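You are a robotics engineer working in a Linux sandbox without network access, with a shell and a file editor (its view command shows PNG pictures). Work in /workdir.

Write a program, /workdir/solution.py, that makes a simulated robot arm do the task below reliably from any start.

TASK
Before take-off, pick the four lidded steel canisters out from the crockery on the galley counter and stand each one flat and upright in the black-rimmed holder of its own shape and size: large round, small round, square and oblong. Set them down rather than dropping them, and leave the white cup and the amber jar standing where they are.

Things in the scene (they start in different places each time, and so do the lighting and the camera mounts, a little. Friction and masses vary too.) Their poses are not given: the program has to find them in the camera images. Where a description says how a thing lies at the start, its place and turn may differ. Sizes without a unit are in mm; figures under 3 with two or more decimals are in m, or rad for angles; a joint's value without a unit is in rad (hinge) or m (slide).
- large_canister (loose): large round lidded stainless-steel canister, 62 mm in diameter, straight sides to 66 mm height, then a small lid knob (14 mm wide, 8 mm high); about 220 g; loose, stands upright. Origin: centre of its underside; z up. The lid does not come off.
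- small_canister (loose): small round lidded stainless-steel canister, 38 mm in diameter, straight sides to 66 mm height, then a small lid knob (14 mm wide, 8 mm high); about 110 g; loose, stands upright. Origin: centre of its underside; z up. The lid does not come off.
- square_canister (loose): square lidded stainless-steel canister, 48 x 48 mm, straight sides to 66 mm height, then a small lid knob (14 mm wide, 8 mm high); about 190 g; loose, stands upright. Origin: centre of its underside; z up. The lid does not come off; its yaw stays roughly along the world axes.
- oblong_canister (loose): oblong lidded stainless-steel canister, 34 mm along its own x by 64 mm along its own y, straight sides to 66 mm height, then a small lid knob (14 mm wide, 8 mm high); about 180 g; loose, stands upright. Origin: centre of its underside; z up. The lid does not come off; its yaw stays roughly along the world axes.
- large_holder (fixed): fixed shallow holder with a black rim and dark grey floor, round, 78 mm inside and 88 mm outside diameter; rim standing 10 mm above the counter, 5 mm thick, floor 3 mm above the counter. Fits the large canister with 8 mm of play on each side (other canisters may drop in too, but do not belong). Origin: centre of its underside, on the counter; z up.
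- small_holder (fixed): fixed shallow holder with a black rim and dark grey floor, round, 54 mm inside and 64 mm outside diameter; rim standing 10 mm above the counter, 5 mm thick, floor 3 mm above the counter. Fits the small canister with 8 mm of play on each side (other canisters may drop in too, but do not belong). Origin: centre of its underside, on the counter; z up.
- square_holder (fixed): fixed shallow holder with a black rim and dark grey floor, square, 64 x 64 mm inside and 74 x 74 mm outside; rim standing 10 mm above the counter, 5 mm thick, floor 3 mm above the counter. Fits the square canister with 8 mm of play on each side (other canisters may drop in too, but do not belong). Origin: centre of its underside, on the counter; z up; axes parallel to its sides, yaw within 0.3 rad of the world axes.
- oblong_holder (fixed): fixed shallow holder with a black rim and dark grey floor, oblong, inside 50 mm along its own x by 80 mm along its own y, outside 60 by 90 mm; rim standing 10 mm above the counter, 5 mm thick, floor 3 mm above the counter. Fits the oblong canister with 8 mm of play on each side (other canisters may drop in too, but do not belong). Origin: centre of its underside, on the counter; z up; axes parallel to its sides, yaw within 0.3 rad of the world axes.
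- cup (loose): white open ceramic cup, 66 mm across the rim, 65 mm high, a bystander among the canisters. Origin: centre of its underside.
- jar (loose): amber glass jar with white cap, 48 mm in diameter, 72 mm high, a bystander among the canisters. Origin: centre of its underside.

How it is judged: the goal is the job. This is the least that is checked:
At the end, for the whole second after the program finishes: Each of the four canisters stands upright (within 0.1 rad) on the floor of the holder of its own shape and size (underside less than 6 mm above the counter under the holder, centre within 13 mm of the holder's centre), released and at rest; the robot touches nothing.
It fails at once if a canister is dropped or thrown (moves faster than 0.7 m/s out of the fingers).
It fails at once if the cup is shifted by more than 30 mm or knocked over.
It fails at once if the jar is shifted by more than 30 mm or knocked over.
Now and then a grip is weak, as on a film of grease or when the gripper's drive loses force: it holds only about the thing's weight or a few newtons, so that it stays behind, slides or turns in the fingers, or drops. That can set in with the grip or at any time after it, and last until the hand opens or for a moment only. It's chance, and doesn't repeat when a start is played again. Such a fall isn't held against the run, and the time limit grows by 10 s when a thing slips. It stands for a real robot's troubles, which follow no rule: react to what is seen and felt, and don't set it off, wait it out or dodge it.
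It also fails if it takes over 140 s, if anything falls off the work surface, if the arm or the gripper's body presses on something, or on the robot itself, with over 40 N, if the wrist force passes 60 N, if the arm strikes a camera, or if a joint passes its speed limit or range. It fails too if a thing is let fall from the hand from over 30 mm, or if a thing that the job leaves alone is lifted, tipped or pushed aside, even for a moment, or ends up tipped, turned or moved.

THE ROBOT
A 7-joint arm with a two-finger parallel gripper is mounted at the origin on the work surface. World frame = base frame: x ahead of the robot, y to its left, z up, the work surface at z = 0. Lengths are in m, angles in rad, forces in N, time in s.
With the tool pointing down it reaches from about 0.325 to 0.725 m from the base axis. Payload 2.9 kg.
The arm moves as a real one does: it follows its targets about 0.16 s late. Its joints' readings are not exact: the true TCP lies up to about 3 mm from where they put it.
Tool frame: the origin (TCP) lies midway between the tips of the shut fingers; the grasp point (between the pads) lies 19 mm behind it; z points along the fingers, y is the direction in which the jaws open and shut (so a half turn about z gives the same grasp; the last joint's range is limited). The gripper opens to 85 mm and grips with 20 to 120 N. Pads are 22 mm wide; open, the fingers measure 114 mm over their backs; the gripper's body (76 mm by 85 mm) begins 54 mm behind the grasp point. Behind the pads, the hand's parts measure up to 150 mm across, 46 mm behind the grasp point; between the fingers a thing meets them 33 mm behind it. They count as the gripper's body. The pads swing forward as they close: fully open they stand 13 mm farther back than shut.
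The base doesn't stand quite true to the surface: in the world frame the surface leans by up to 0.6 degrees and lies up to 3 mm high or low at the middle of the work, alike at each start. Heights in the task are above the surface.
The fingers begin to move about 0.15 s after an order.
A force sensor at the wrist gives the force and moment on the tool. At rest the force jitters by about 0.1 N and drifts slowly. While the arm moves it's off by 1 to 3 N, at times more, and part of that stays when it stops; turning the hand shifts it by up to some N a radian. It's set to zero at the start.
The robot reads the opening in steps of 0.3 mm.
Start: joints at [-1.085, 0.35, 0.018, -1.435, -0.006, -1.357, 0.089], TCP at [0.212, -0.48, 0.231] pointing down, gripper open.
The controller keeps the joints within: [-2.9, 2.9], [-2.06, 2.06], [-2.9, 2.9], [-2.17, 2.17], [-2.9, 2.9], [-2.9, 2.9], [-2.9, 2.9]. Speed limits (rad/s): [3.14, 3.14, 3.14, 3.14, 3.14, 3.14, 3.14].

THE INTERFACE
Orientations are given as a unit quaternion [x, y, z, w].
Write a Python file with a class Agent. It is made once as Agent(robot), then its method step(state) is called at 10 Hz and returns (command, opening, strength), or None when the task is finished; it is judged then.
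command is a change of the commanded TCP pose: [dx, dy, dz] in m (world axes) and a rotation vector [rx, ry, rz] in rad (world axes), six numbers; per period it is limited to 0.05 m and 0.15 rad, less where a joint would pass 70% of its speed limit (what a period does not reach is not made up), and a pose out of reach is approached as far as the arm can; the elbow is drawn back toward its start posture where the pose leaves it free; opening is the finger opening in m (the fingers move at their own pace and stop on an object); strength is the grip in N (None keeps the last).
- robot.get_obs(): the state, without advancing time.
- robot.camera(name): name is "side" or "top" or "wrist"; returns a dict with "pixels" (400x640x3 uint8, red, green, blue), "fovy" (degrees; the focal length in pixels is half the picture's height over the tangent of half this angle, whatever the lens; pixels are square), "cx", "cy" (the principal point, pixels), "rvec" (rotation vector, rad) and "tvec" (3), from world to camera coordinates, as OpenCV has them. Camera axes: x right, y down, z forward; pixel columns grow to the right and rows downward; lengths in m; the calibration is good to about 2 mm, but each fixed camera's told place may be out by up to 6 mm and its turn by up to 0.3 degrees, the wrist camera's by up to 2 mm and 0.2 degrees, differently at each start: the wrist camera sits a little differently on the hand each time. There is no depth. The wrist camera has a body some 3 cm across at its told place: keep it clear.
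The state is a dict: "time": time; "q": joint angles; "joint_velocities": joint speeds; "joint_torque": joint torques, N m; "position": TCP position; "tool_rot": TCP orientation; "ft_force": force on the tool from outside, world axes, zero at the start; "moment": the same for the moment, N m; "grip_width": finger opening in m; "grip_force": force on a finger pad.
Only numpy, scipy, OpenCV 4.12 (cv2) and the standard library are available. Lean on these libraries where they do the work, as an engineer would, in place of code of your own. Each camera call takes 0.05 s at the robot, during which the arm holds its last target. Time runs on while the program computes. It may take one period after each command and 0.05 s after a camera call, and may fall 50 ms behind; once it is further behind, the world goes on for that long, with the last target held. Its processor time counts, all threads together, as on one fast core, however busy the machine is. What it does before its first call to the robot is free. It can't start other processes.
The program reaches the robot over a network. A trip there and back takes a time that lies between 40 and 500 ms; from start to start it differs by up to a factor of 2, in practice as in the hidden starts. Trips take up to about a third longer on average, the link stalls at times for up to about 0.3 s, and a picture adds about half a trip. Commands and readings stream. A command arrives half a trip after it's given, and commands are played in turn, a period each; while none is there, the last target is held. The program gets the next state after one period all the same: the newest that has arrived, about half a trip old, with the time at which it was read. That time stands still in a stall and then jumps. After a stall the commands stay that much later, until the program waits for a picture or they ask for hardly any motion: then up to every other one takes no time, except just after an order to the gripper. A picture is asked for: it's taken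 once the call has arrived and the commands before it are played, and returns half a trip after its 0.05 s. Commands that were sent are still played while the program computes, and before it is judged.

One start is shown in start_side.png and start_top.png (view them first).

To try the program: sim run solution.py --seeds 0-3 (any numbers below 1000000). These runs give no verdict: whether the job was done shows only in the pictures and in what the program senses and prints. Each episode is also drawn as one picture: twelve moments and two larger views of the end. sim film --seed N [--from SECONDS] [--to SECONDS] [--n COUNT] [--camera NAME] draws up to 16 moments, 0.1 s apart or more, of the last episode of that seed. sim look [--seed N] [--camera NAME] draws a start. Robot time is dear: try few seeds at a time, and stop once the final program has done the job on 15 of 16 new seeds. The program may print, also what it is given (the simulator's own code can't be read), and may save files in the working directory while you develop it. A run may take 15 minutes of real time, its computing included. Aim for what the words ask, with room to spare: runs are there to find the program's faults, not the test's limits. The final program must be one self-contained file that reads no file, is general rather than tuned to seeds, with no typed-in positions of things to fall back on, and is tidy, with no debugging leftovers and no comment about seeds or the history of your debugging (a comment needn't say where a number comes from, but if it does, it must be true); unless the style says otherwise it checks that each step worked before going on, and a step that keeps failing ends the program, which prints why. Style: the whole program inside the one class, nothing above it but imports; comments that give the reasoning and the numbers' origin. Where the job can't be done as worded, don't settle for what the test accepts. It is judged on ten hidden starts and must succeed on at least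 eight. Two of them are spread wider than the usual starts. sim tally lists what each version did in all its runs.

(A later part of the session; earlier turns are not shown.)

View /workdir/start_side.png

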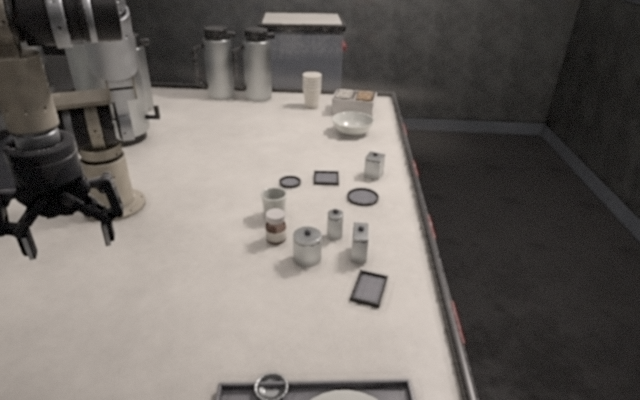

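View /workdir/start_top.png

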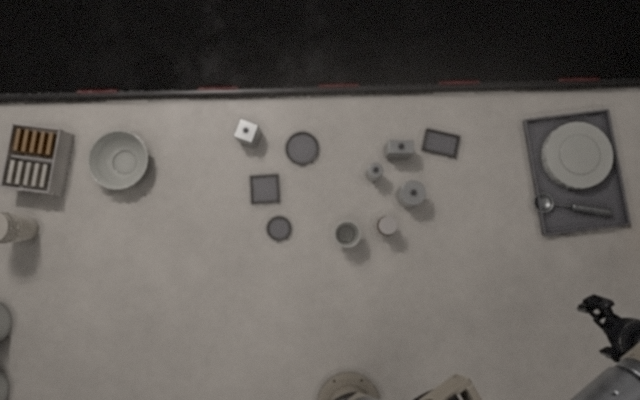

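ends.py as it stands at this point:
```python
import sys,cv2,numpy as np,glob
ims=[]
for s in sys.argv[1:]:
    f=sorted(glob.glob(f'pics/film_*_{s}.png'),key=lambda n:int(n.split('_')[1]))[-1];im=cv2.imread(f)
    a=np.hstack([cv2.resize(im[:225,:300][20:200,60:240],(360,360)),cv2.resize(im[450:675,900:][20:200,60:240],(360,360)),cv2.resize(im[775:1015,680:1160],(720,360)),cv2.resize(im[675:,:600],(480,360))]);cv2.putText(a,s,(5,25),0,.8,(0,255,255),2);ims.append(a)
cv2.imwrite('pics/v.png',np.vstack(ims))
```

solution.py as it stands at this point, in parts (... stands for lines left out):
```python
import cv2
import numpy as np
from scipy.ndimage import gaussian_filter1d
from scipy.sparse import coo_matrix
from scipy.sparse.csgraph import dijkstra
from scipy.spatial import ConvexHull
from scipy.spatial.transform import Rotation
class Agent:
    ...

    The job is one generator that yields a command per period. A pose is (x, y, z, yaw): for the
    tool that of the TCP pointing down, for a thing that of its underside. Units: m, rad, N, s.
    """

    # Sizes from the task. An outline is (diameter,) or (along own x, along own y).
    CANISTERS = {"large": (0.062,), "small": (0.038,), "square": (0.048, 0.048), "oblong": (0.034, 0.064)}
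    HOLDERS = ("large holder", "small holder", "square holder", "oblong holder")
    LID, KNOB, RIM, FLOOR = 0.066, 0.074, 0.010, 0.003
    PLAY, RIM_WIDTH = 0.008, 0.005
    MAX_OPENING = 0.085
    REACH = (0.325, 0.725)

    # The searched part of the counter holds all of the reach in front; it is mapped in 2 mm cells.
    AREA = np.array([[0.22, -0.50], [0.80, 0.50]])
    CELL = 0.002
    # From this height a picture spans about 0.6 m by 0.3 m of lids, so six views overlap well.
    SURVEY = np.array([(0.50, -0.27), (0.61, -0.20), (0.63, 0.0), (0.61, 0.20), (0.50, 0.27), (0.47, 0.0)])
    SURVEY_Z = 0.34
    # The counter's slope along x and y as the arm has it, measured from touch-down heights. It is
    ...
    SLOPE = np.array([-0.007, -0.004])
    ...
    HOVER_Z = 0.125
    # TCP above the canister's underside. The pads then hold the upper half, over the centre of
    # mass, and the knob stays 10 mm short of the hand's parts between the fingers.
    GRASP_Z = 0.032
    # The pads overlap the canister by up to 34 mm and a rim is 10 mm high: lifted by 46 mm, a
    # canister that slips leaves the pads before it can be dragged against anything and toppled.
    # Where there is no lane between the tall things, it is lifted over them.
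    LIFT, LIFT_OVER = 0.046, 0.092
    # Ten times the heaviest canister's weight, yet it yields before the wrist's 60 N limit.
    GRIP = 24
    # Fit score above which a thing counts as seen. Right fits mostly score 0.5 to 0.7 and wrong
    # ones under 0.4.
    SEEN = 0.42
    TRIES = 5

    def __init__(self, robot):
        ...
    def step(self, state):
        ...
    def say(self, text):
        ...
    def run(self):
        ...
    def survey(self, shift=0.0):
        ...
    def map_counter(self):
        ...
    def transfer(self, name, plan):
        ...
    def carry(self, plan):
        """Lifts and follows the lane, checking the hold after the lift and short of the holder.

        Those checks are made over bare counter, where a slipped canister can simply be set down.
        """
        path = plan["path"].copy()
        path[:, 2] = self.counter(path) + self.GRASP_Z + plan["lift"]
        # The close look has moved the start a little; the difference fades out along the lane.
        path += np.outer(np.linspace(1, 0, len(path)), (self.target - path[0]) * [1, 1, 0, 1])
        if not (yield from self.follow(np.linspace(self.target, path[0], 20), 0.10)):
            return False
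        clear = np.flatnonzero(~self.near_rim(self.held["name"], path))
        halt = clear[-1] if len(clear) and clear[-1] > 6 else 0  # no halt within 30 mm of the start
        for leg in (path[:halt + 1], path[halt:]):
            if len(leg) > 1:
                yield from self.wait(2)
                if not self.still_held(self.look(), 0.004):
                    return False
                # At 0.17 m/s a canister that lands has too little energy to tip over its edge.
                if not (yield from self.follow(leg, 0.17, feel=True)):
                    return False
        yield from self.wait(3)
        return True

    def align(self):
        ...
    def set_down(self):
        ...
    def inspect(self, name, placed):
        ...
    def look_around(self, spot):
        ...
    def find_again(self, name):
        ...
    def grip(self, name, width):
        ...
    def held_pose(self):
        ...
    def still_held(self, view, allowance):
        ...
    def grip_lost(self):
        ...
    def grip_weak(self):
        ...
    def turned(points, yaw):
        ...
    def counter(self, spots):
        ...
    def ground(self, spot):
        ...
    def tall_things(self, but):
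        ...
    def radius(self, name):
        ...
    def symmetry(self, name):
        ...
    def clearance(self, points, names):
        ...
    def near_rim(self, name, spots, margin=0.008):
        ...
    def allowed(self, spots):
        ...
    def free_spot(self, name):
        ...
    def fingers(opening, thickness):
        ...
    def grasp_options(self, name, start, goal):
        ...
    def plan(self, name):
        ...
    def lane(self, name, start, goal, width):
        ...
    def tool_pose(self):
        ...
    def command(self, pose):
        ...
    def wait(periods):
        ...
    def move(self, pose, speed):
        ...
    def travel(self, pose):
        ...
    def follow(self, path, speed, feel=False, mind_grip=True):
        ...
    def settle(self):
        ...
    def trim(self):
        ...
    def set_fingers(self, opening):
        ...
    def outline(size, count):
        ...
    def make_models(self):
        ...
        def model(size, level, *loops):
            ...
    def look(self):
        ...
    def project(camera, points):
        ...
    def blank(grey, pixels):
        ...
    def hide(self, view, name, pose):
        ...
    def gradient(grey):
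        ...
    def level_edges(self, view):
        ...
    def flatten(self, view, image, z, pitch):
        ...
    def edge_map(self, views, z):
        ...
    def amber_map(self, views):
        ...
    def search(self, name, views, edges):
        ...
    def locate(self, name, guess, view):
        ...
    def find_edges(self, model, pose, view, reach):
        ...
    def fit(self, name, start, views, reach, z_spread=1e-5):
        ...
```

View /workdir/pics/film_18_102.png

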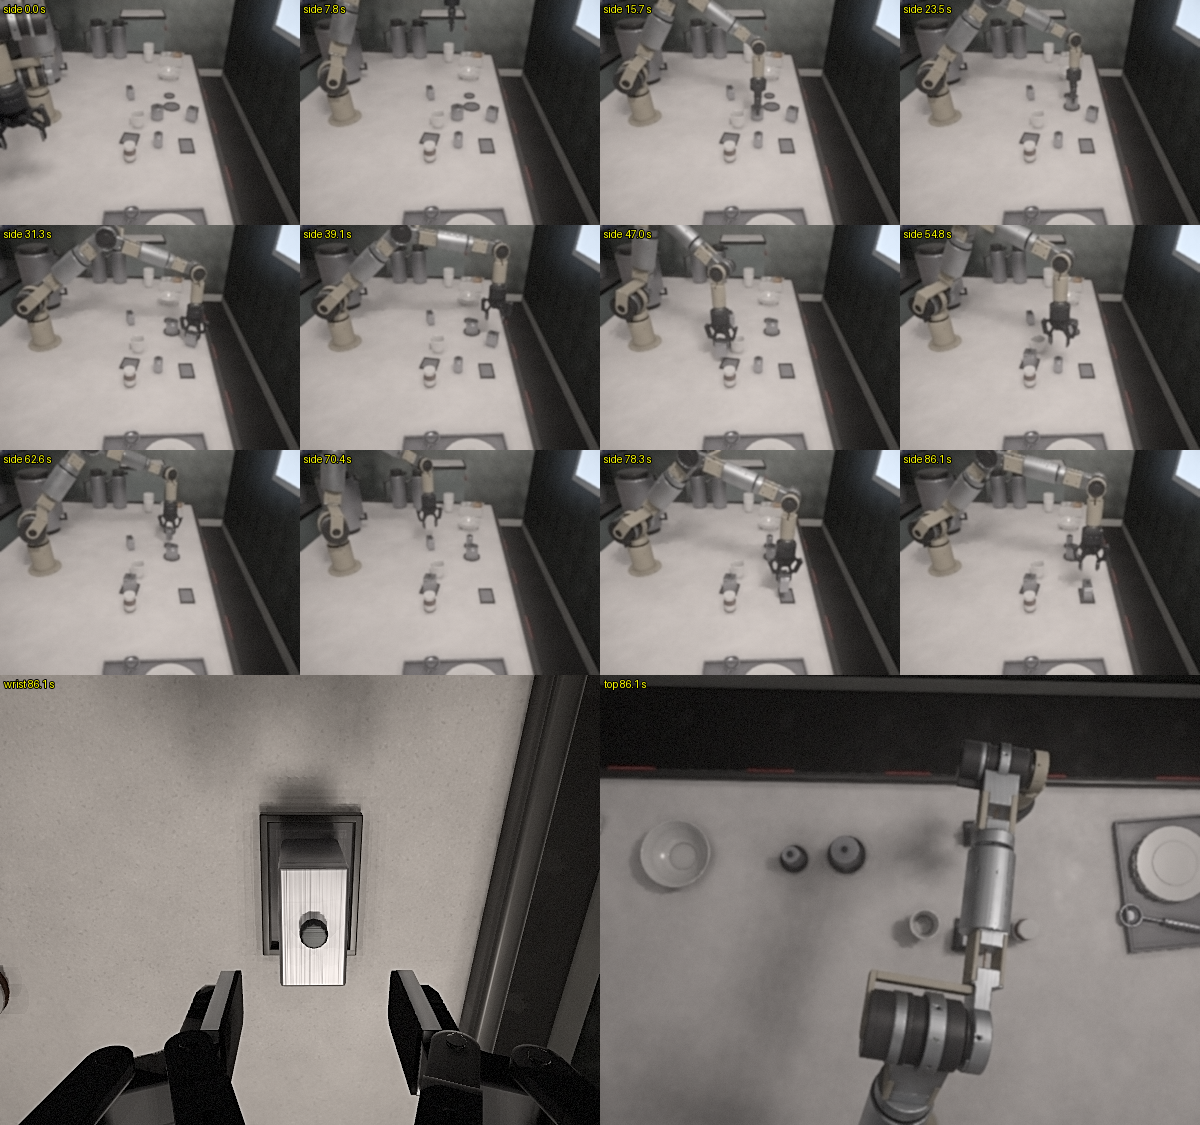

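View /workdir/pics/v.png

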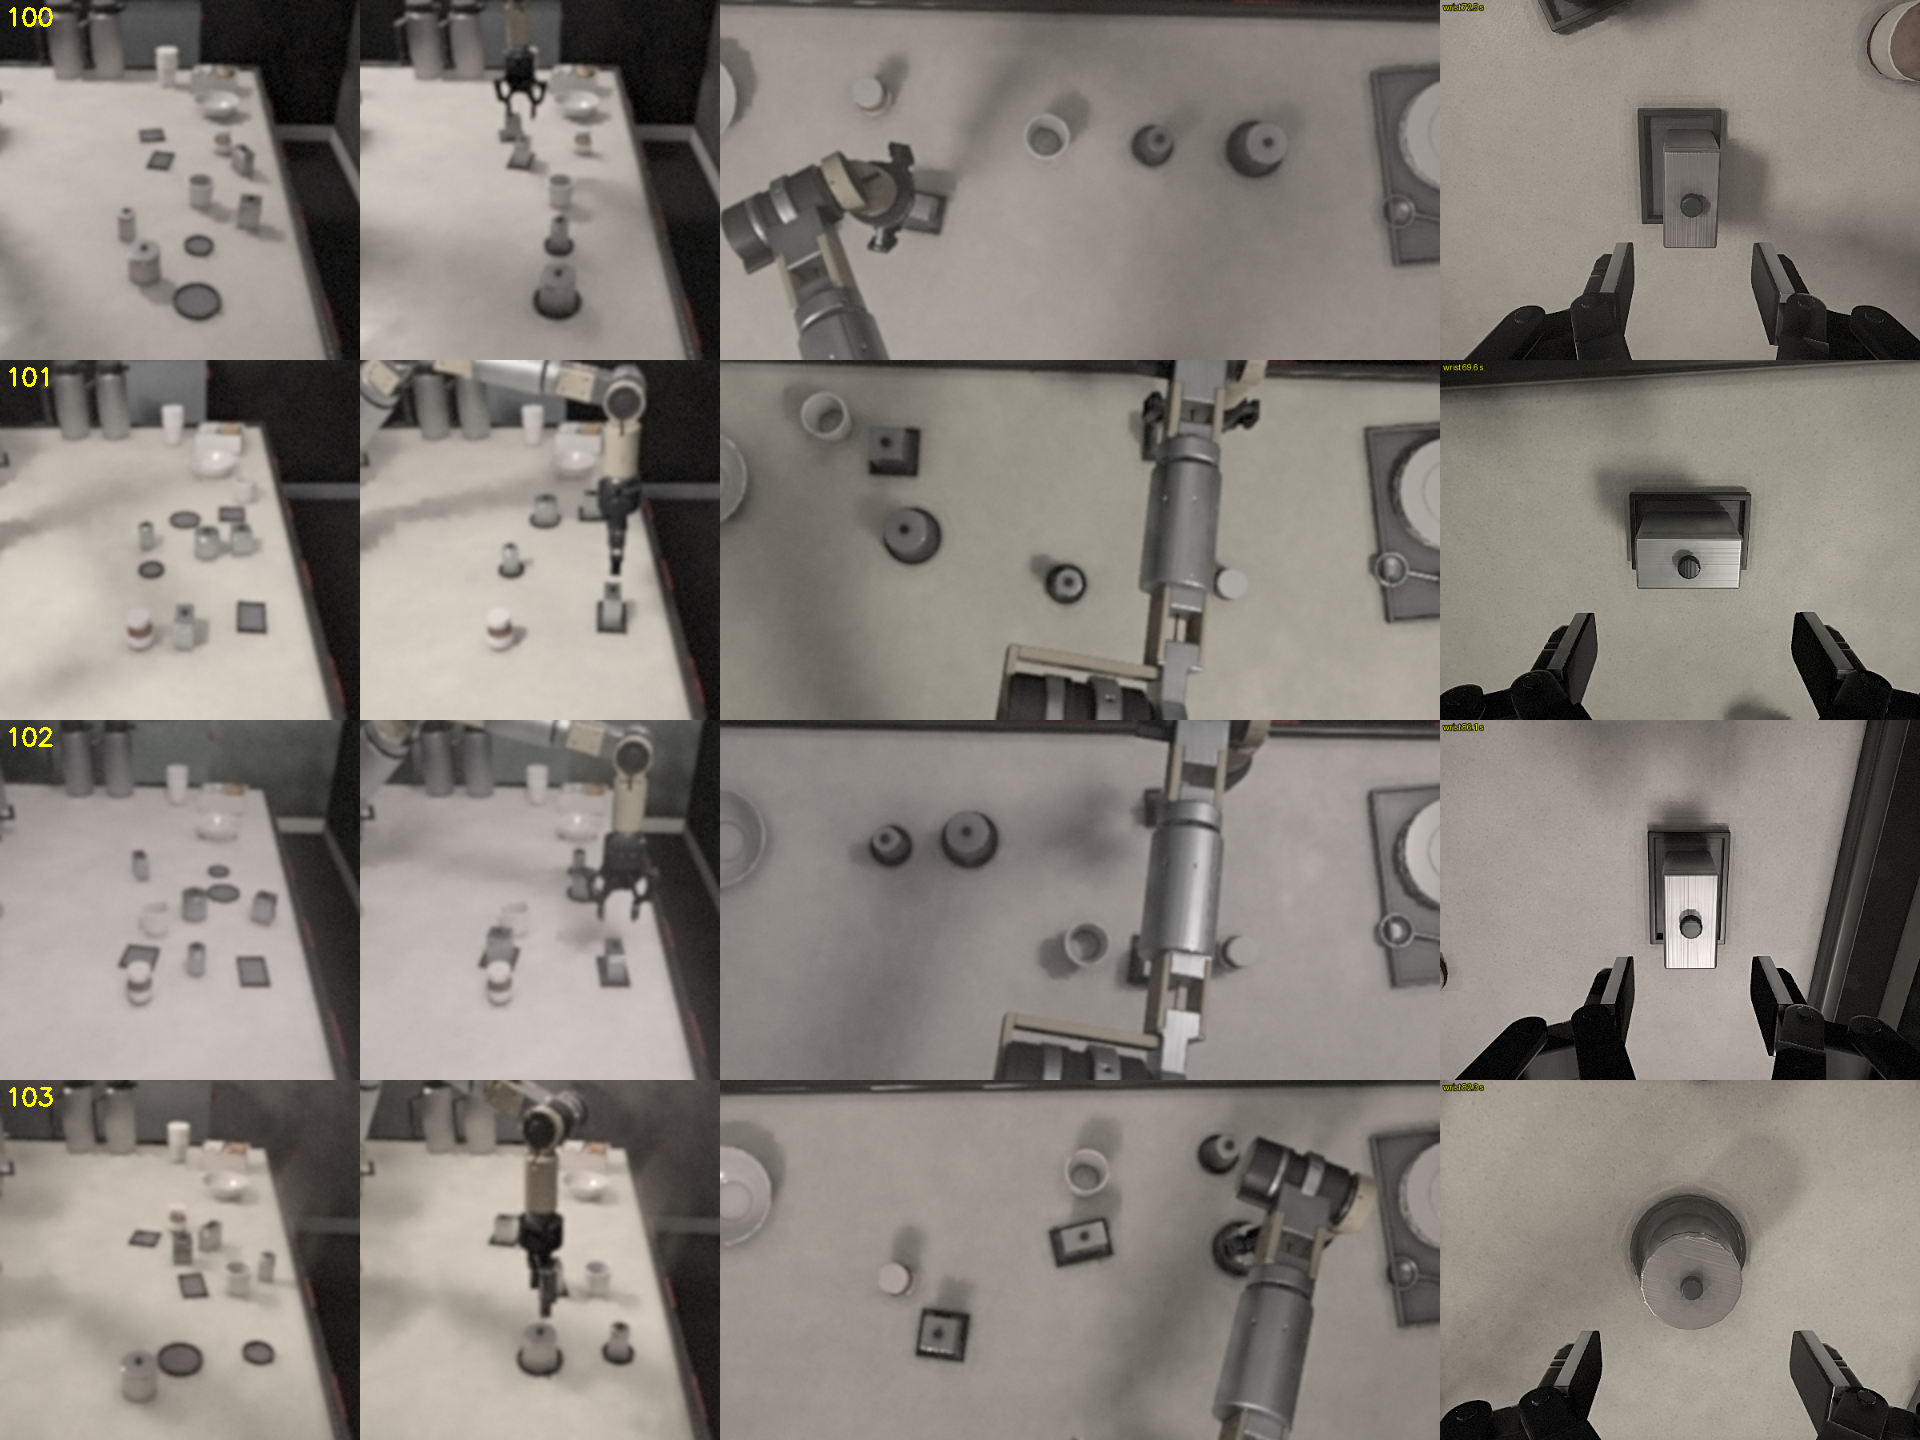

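```bash
cd /workdir; sim run solution.py --seeds 104-109 | grep -v drawn; python3 ends.py 104 105 106 107 108 109
```

View /workdir/pics/v.png

```text
seed 104: ran (69.77 s, 1.89 s of it while the program computed)
  peaks (forces smoothed over 0.04 s; joint_speed as a share of its limit): {'wrist_N': 19.95, 'joint_speed': 0.31}
  printed:
      26.6 s  the small canister stands in its holder, 2.0 mm off centre
      39.5 s  the square canister stands in its holder, 2.7 mm off centre
      52.3 s  the large canister stands in its holder, 1.8 mm off centre
      68.4 s  the oblong canister stands in its holder, 1.0 mm off centre
      68.4 s  all four canisters stand in their holders
seed 105: ran (76.23 s, 1.78 s of it while the program computed)
  peaks (forces smoothed over 0.04 s; joint_speed as a share of its limit): {'wrist_N': 21.79, 'joint_speed': 0.26}
  printed:
      27.4 s  the large canister stands in its holder, 2.9 mm off centre
      41.2 s  the square canister stands in its holder, 2.4 mm off centre
      58.0 s  the oblong canister stands in its holder, 1.4 mm off centre
      74.8 s  the small canister stands in its holder, 0.8 mm off centre
      74.8 s  all four canisters stand in their holders
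seed 106: ran (96.82 s, 1.89 s of it while the program computed)
  peaks (forces smoothed over 0.04 s; joint_speed as a share of its limit): {'wrist_N': 17.4, 'joint_speed': 0.38}
  printed:
      27.4 s  the large canister stands in its holder, 3.4 mm off centre
      34.8 s  the square canister has slipped
      38.6 s  the square canister has slipped
      53.6 s  the square canister stands in its holder, 0.5 mm off centre
      70.4 s  the small canister stands in its holder, 2.8 mm off centre
      76.3 s  no firm grip on the oblong canister
      95.4 s  the oblong canister stands in its holder, 1.9 mm off centre
      95.4 s  all four canisters stand in their holders
seed 107: ran (79.59 s, 1.91 s of it while the program computed)
  peaks (forces smoothed over 0.04 s; joint_speed as a share of its limit): {'wrist_N': 20.46, 'joint_speed': 0.46}
  printed:
      29.4 s  the small canister stands in its holder, 2.1 mm off centre
      44.2 s  the square canister stands in its holder, 0.3 mm off centre
      60.5 s  the large canister stands in its holder, 1.9 mm off centre
      78.2 s  the oblong canister stands in its holder, 1.9 mm off centre
      78.2 s  all four canisters stand in their holders
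seed 108: ran (74.74 s, 1.94 s of it while the program computed)
  peaks (forces smoothed over 0.04 s; joint_speed as a share of its limit): {'wrist_N': 24.82, 'joint_speed': 0.39}
  printed:
      26.3 s  the large canister stands in its holder, 1.1 mm off centre
      41.7 s  the square canister stands in its holder, 3.8 mm off centre
      57.2 s  the small canister stands in its holder, 2.0 mm off centre
      73.4 s  the oblong canister stands in its holder, 1.7 mm off centre
      73.4 s  all four canisters stand in their holders
seed 109: ran (75.5 s, 1.89 s of it while the program computed)
  peaks (forces smoothed over 0.04 s; joint_speed as a share of its limit): {'wrist_N': 17.28, 'joint_speed': 0.37}
  printed:
      24.9 s  the small canister stands in its holder, 2.8 mm off centre
      38.4 s  the square canister stands in its holder, 1.2 mm off centre
      44.3 s  no firm grip on the oblong canister
      59.5 s  the oblong canister stands in its holder, 2.8 mm off centre
      74.1 s  the large canister stands in its holder, 1.2 mm off centre
      74.1 s  all four canisters stand in their holders
6 run
```

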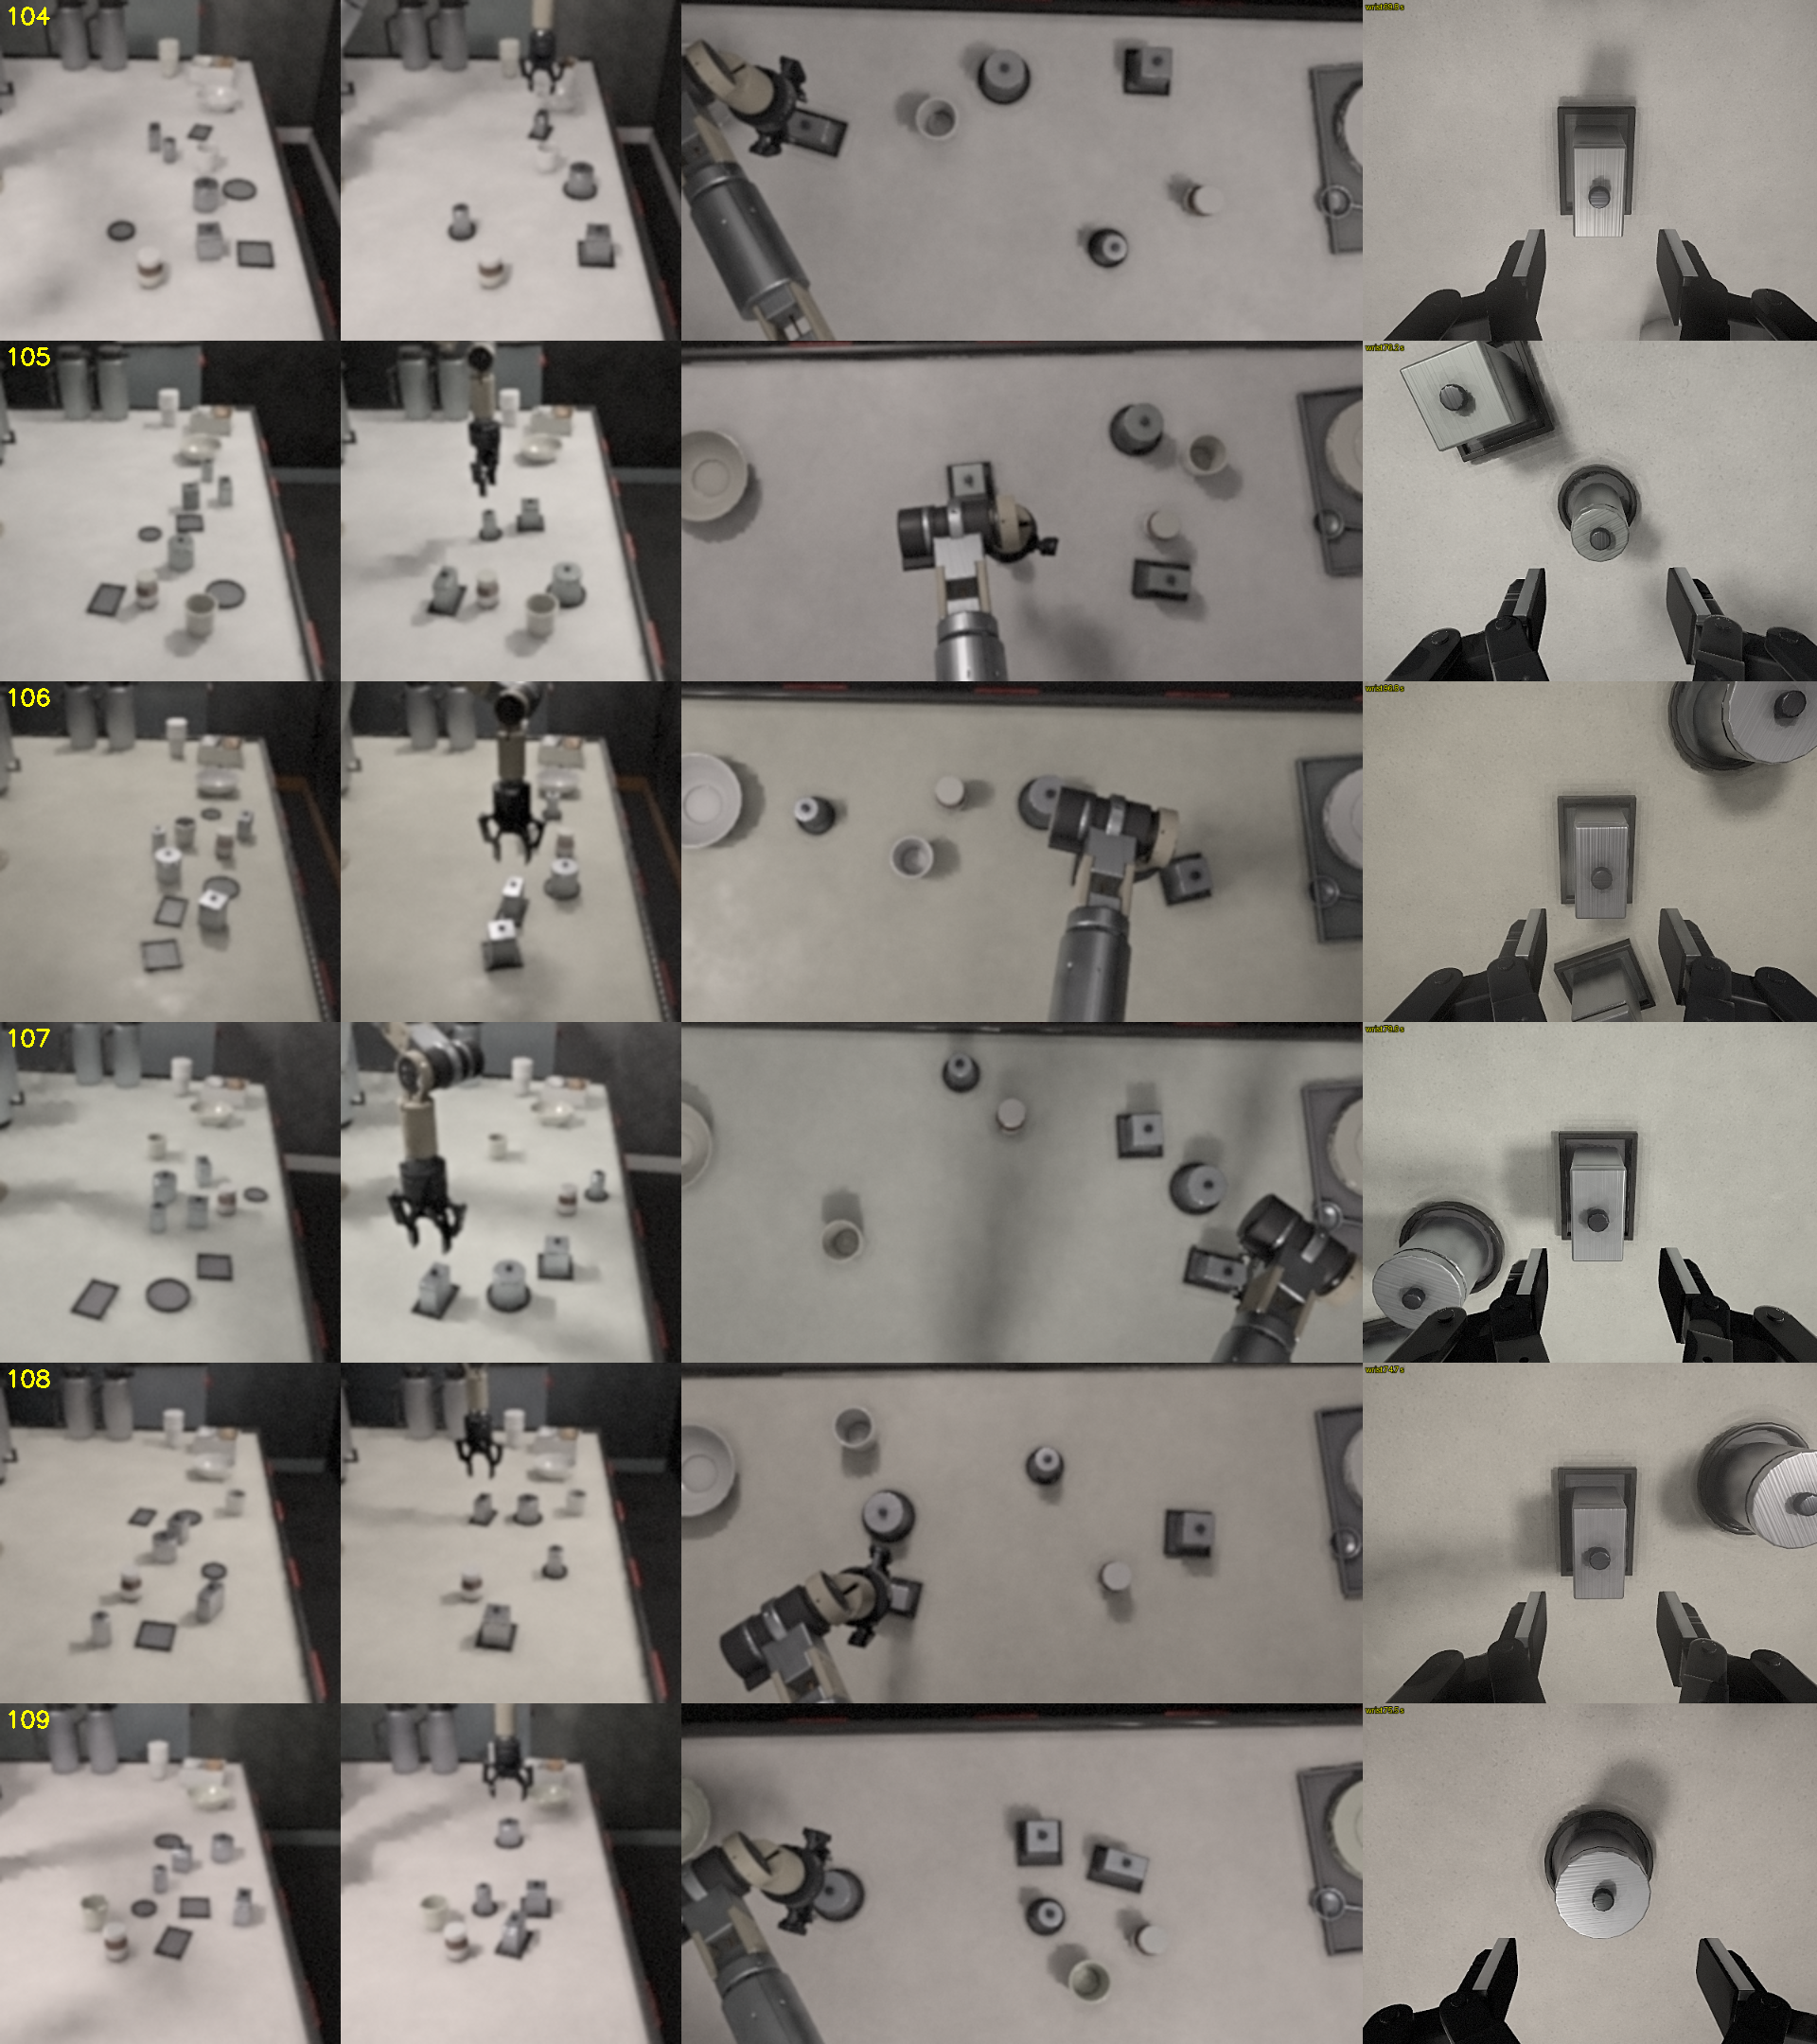

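```bash
cd /workdir; sim run solution.py --seeds 110-115 | grep -v drawn; python3 ends.py 110 111 112 113 114 115
```

View /workdir/pics/v.png

```text
seed 110: ran (80.03 s, 1.71 s of it while the program computed)
  peaks (forces smoothed over 0.04 s; joint_speed as a share of its limit): {'wrist_N': 22.78, 'joint_speed': 0.34}
  printed:
      30.2 s  the small canister stands in its holder, 3.0 mm off centre
      47.8 s  the large canister stands in its holder, 1.4 mm off centre
      62.7 s  the square canister stands in its holder, 0.8 mm off centre
      78.7 s  the oblong canister stands in its holder, 1.2 mm off centre
      78.7 s  all four canisters stand in their holders
seed 111: ran (75.03 s, 1.81 s of it while the program computed)
  peaks (forces smoothed over 0.04 s; joint_speed as a share of its limit): {'wrist_N': 24.37, 'joint_speed': 0.37}
  printed:
      26.5 s  the small canister stands in its holder, 2.4 mm off centre
      42.7 s  the square canister stands in its holder, 0.7 mm off centre
      58.5 s  the large canister stands in its holder, 1.9 mm off centre
      73.6 s  the oblong canister stands in its holder, 0.6 mm off centre
      73.6 s  all four canisters stand in their holders
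seed 112: ran (89.83 s, 1.76 s of it while the program computed)
  peaks (forces smoothed over 0.04 s; joint_speed as a share of its limit): {'wrist_N': 19.6, 'joint_speed': 0.31}
  printed:
      17.5 s  no firm grip on the small canister
      33.1 s  the small canister stands in its holder, 1.9 mm off centre
      50.3 s  the square canister stands in its holder, 2.9 mm off centre
      67.8 s  the large canister stands in its holder, 1.7 mm off centre
      88.5 s  the oblong canister stands in its holder, 2.6 mm off centre
      88.5 s  all four canisters stand in their holders
seed 113: ran (89.88 s, 1.74 s of it while the program computed)
  peaks (forces smoothed over 0.04 s; joint_speed as a share of its limit): {'wrist_N': 16.39, 'joint_speed': 0.35}
  printed:
      27.5 s  the oblong canister stands in its holder, 4.1 mm off centre
      34.1 s  the grip on the small canister has weakened
      53.1 s  the small canister stands in its holder, 2.6 mm off centre
      72.3 s  the square canister stands in its holder, 2.2 mm off centre
      88.5 s  the large canister stands in its holder, 1.3 mm off centre
      88.5 s  all four canisters stand in their holders
seed 114: ran (78.44 s, 2.02 s of it while the program computed)
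  peaks (forces smoothed over 0.04 s; joint_speed as a share of its limit): {'wrist_N': 15.66, 'joint_speed': 0.27}
  printed:
      26.4 s  the large canister stands in its holder, 1.9 mm off centre
      41.8 s  the oblong canister stands in its holder, 2.6 mm off centre
      55.4 s  the square canister stands in its holder, 0.3 mm off centre
      61.7 s  no firm grip on the small canister
      77.0 s  the small canister stands in its holder, 2.1 mm off centre
      77.0 s  all four canisters stand in their holders
seed 115: ran (88.78 s, 1.86 s of it while the program computed)
  peaks (forces smoothed over 0.04 s; joint_speed as a share of its limit): {'wrist_N': 13.43, 'joint_speed': 0.35}
  printed:
      26.2 s  the large canister stands in its holder, 1.9 mm off centre
      41.5 s  the oblong canister stands in its holder, 2.3 mm off centre
      60.3 s  the square canister stands in its holder, 0.9 mm off centre
      71.4 s  the grip on the small canister has weakened
      73.8 s  the small canister has slipped
      87.4 s  the small canister stands in its holder, 1.7 mm off centre
      87.4 s  all four canisters stand in their holders
6 run
```

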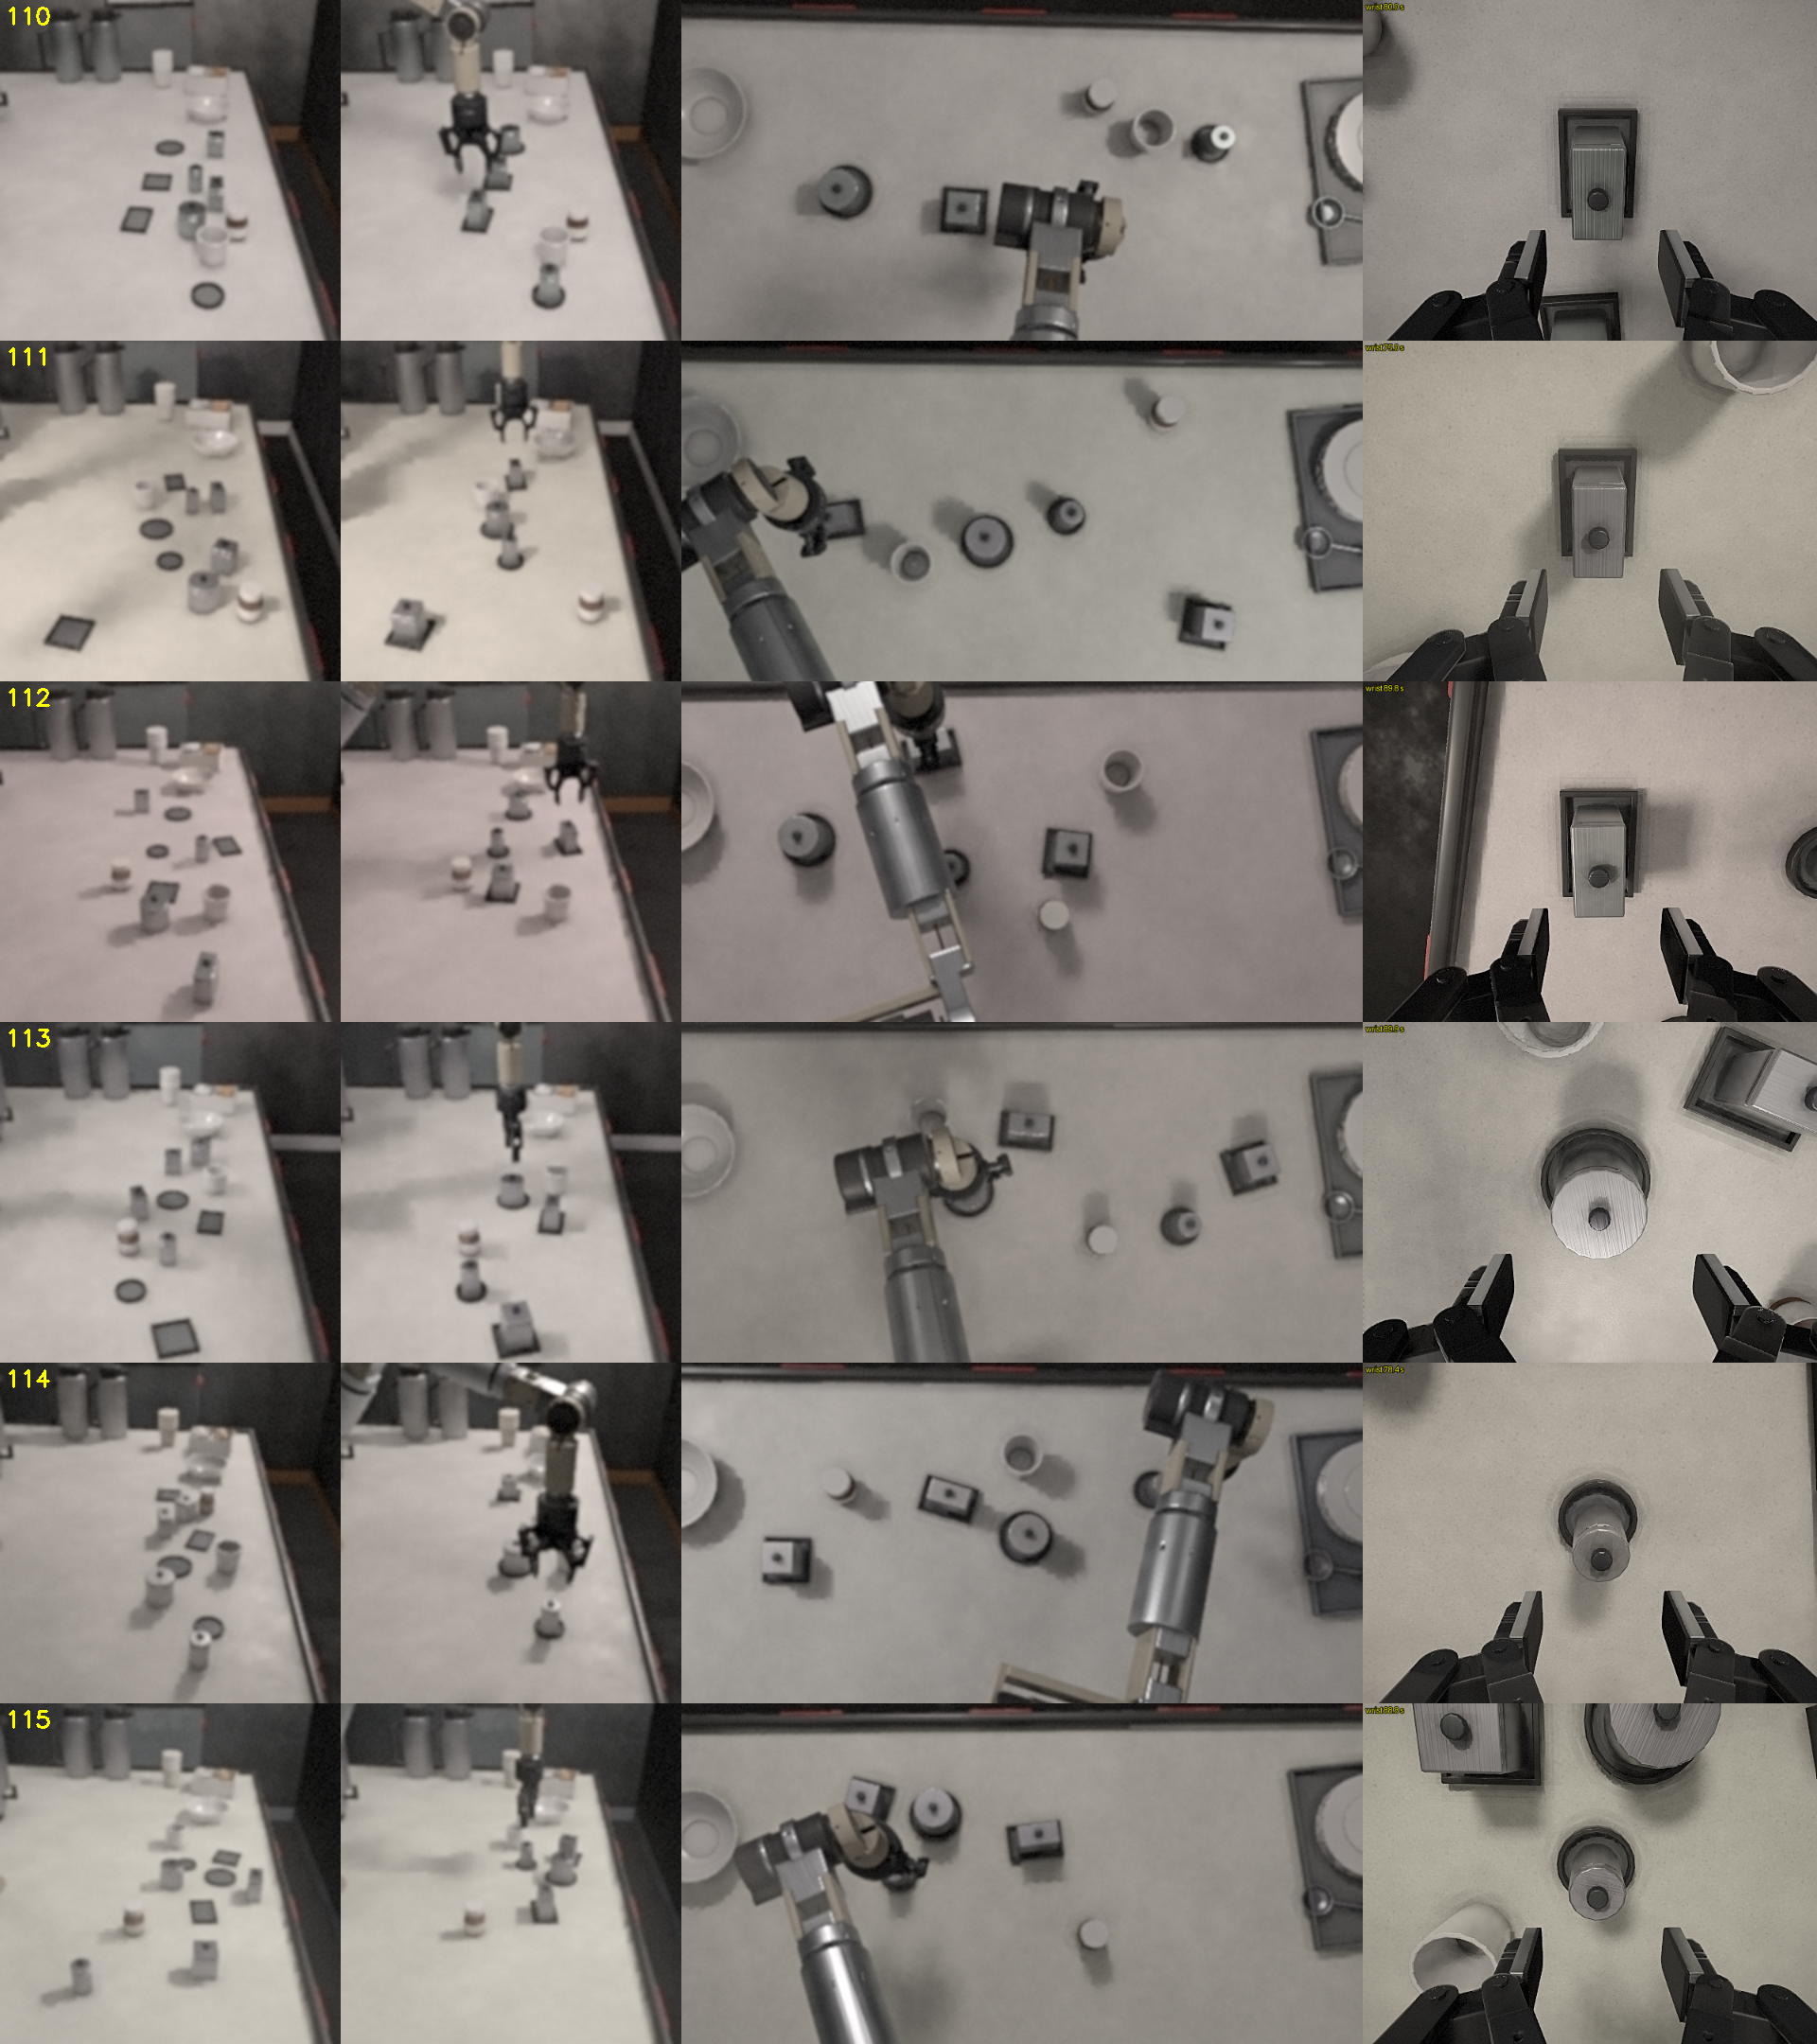

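```bash
cd /workdir; cp solution.py tested.py; python3 - <<'E'
import ast
s=open('solution.py').read()
for a,b in [("    # Ten times the heaviest canister's weight, yet it yields before the wrist's 60 N limit.\n","    # Some ten times the heaviest canister's weight. With friction up to 1 the two pads let it slide\n    # at 48 N, short of the wrist's 60 N limit.\n"),
("# At 0.17 m/s a canister that lands has too little energy to tip over its edge.","# At 0.17 m/s a canister that lands flat has too little energy to tip over."),
("# The searched part of the counter holds all of the reach in front; it is mapped in 2 mm cells.","# The part of the counter in front of the arm that is searched, mapped in 2 mm cells."),
("# Contact is","# Contact is")]:
    s=s.replace(a,b)
open('solution.py','w').write(s)
print('same code:',ast.dump(ast.parse(s))==ast.dump(ast.parse(open('tested.py').read())))
import pickle,numpy as np
from solution import Agent
np.set_printoptions(precision=3,suppress=True)
sh,_=pickle.load(open('data/p7.pkl','rb'))
for name,idx,lost in(('oblong',[43,44,*range(62,68)],[.42,.18]),('small',[12,13,*range(1,7)],[.66,-.21]),('large',[43,44,*range(62,68)],[.42,.18])):
    order=[*range(7),*idx]
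    class R:
        i=-1
        def camera(s,n): s.i+=1; return sh[order[s.i]][1]
        def get_obs(s): return sh[order[s.i]][2]
    A=Agent(R());A.state=sh[0][2];A.target=A.tool_pose();A.look()
    for _ in A.map_counter():pass
    if name!='small': A.poses['square']=A.poses['square holder'].copy();A.poses['small']=A.poses['small holder'].copy()
    A.poses[name][:2]=lost
    g=A.find_again(name)
    try:
        while 1: next(g)
    except StopIteration as e: print(name,'found',e.value)
    except RuntimeError as e: print(name,'->',e)
E
sim tally; grep -n -i 'seed\|debug\|open(' solution.py
```

```text
same code: True
   9.6 s  looking for the oblong canister
oblong -> the oblong canister is not standing anywhere; it may have fallen over
   9.6 s  looking for the small canister
small found [ 0.626 -0.217 -0.004  0.   ]
   9.6 s  looking for the large canister
large found [ 0.577  0.308 -0.002  0.   ]
version 1, probe.py: 1 runs, on seeds 0; peak wrist force 2 N, highest fall 0 mm, largest shift of a thing to be left alone 0 mm
version 2, probe.py: 1 runs, on seeds 10; peak wrist force 3 N, highest fall 0 mm, largest shift of a thing to be left alone 0 mm
version 3, probe.py: 4 runs, on seeds 11,15,17,19; peak wrist force 5 N, highest fall 0 mm, largest shift of a thing to be left alone 0 mm
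version 4, dev.py: 1 runs, on seeds 10; peak wrist force 22 N, highest fall 0 mm, largest shift of a thing to be left alone 0 mm
version 5, dev.py: 2 runs, on seeds 11,15; peak wrist force 3 N, highest fall 0 mm, largest shift of a thing to be left alone 0 mm
version 6, dev.py: 1 runs, on seeds 11; peak wrist force 18 N, highest fall 3 mm, largest shift of a thing to be left alone 0 mm
version 7, dev.py: 3 runs, on seeds 15,17,19; peak wrist force 19 N, highest fall 0 mm, largest shift of a thing to be left alone 0 mm
version 8, dev.py: 1 runs, on seeds 17; peak wrist force 29 N, highest fall 10 mm, largest shift of a thing to be left alone 0 mm
version 9, solution.py: 16 runs, on seeds 100-115; peak wrist force 25 N, highest fall 0 mm, largest shift of a thing to be left alone 0 mm
The program as it stands hasn't run.
```

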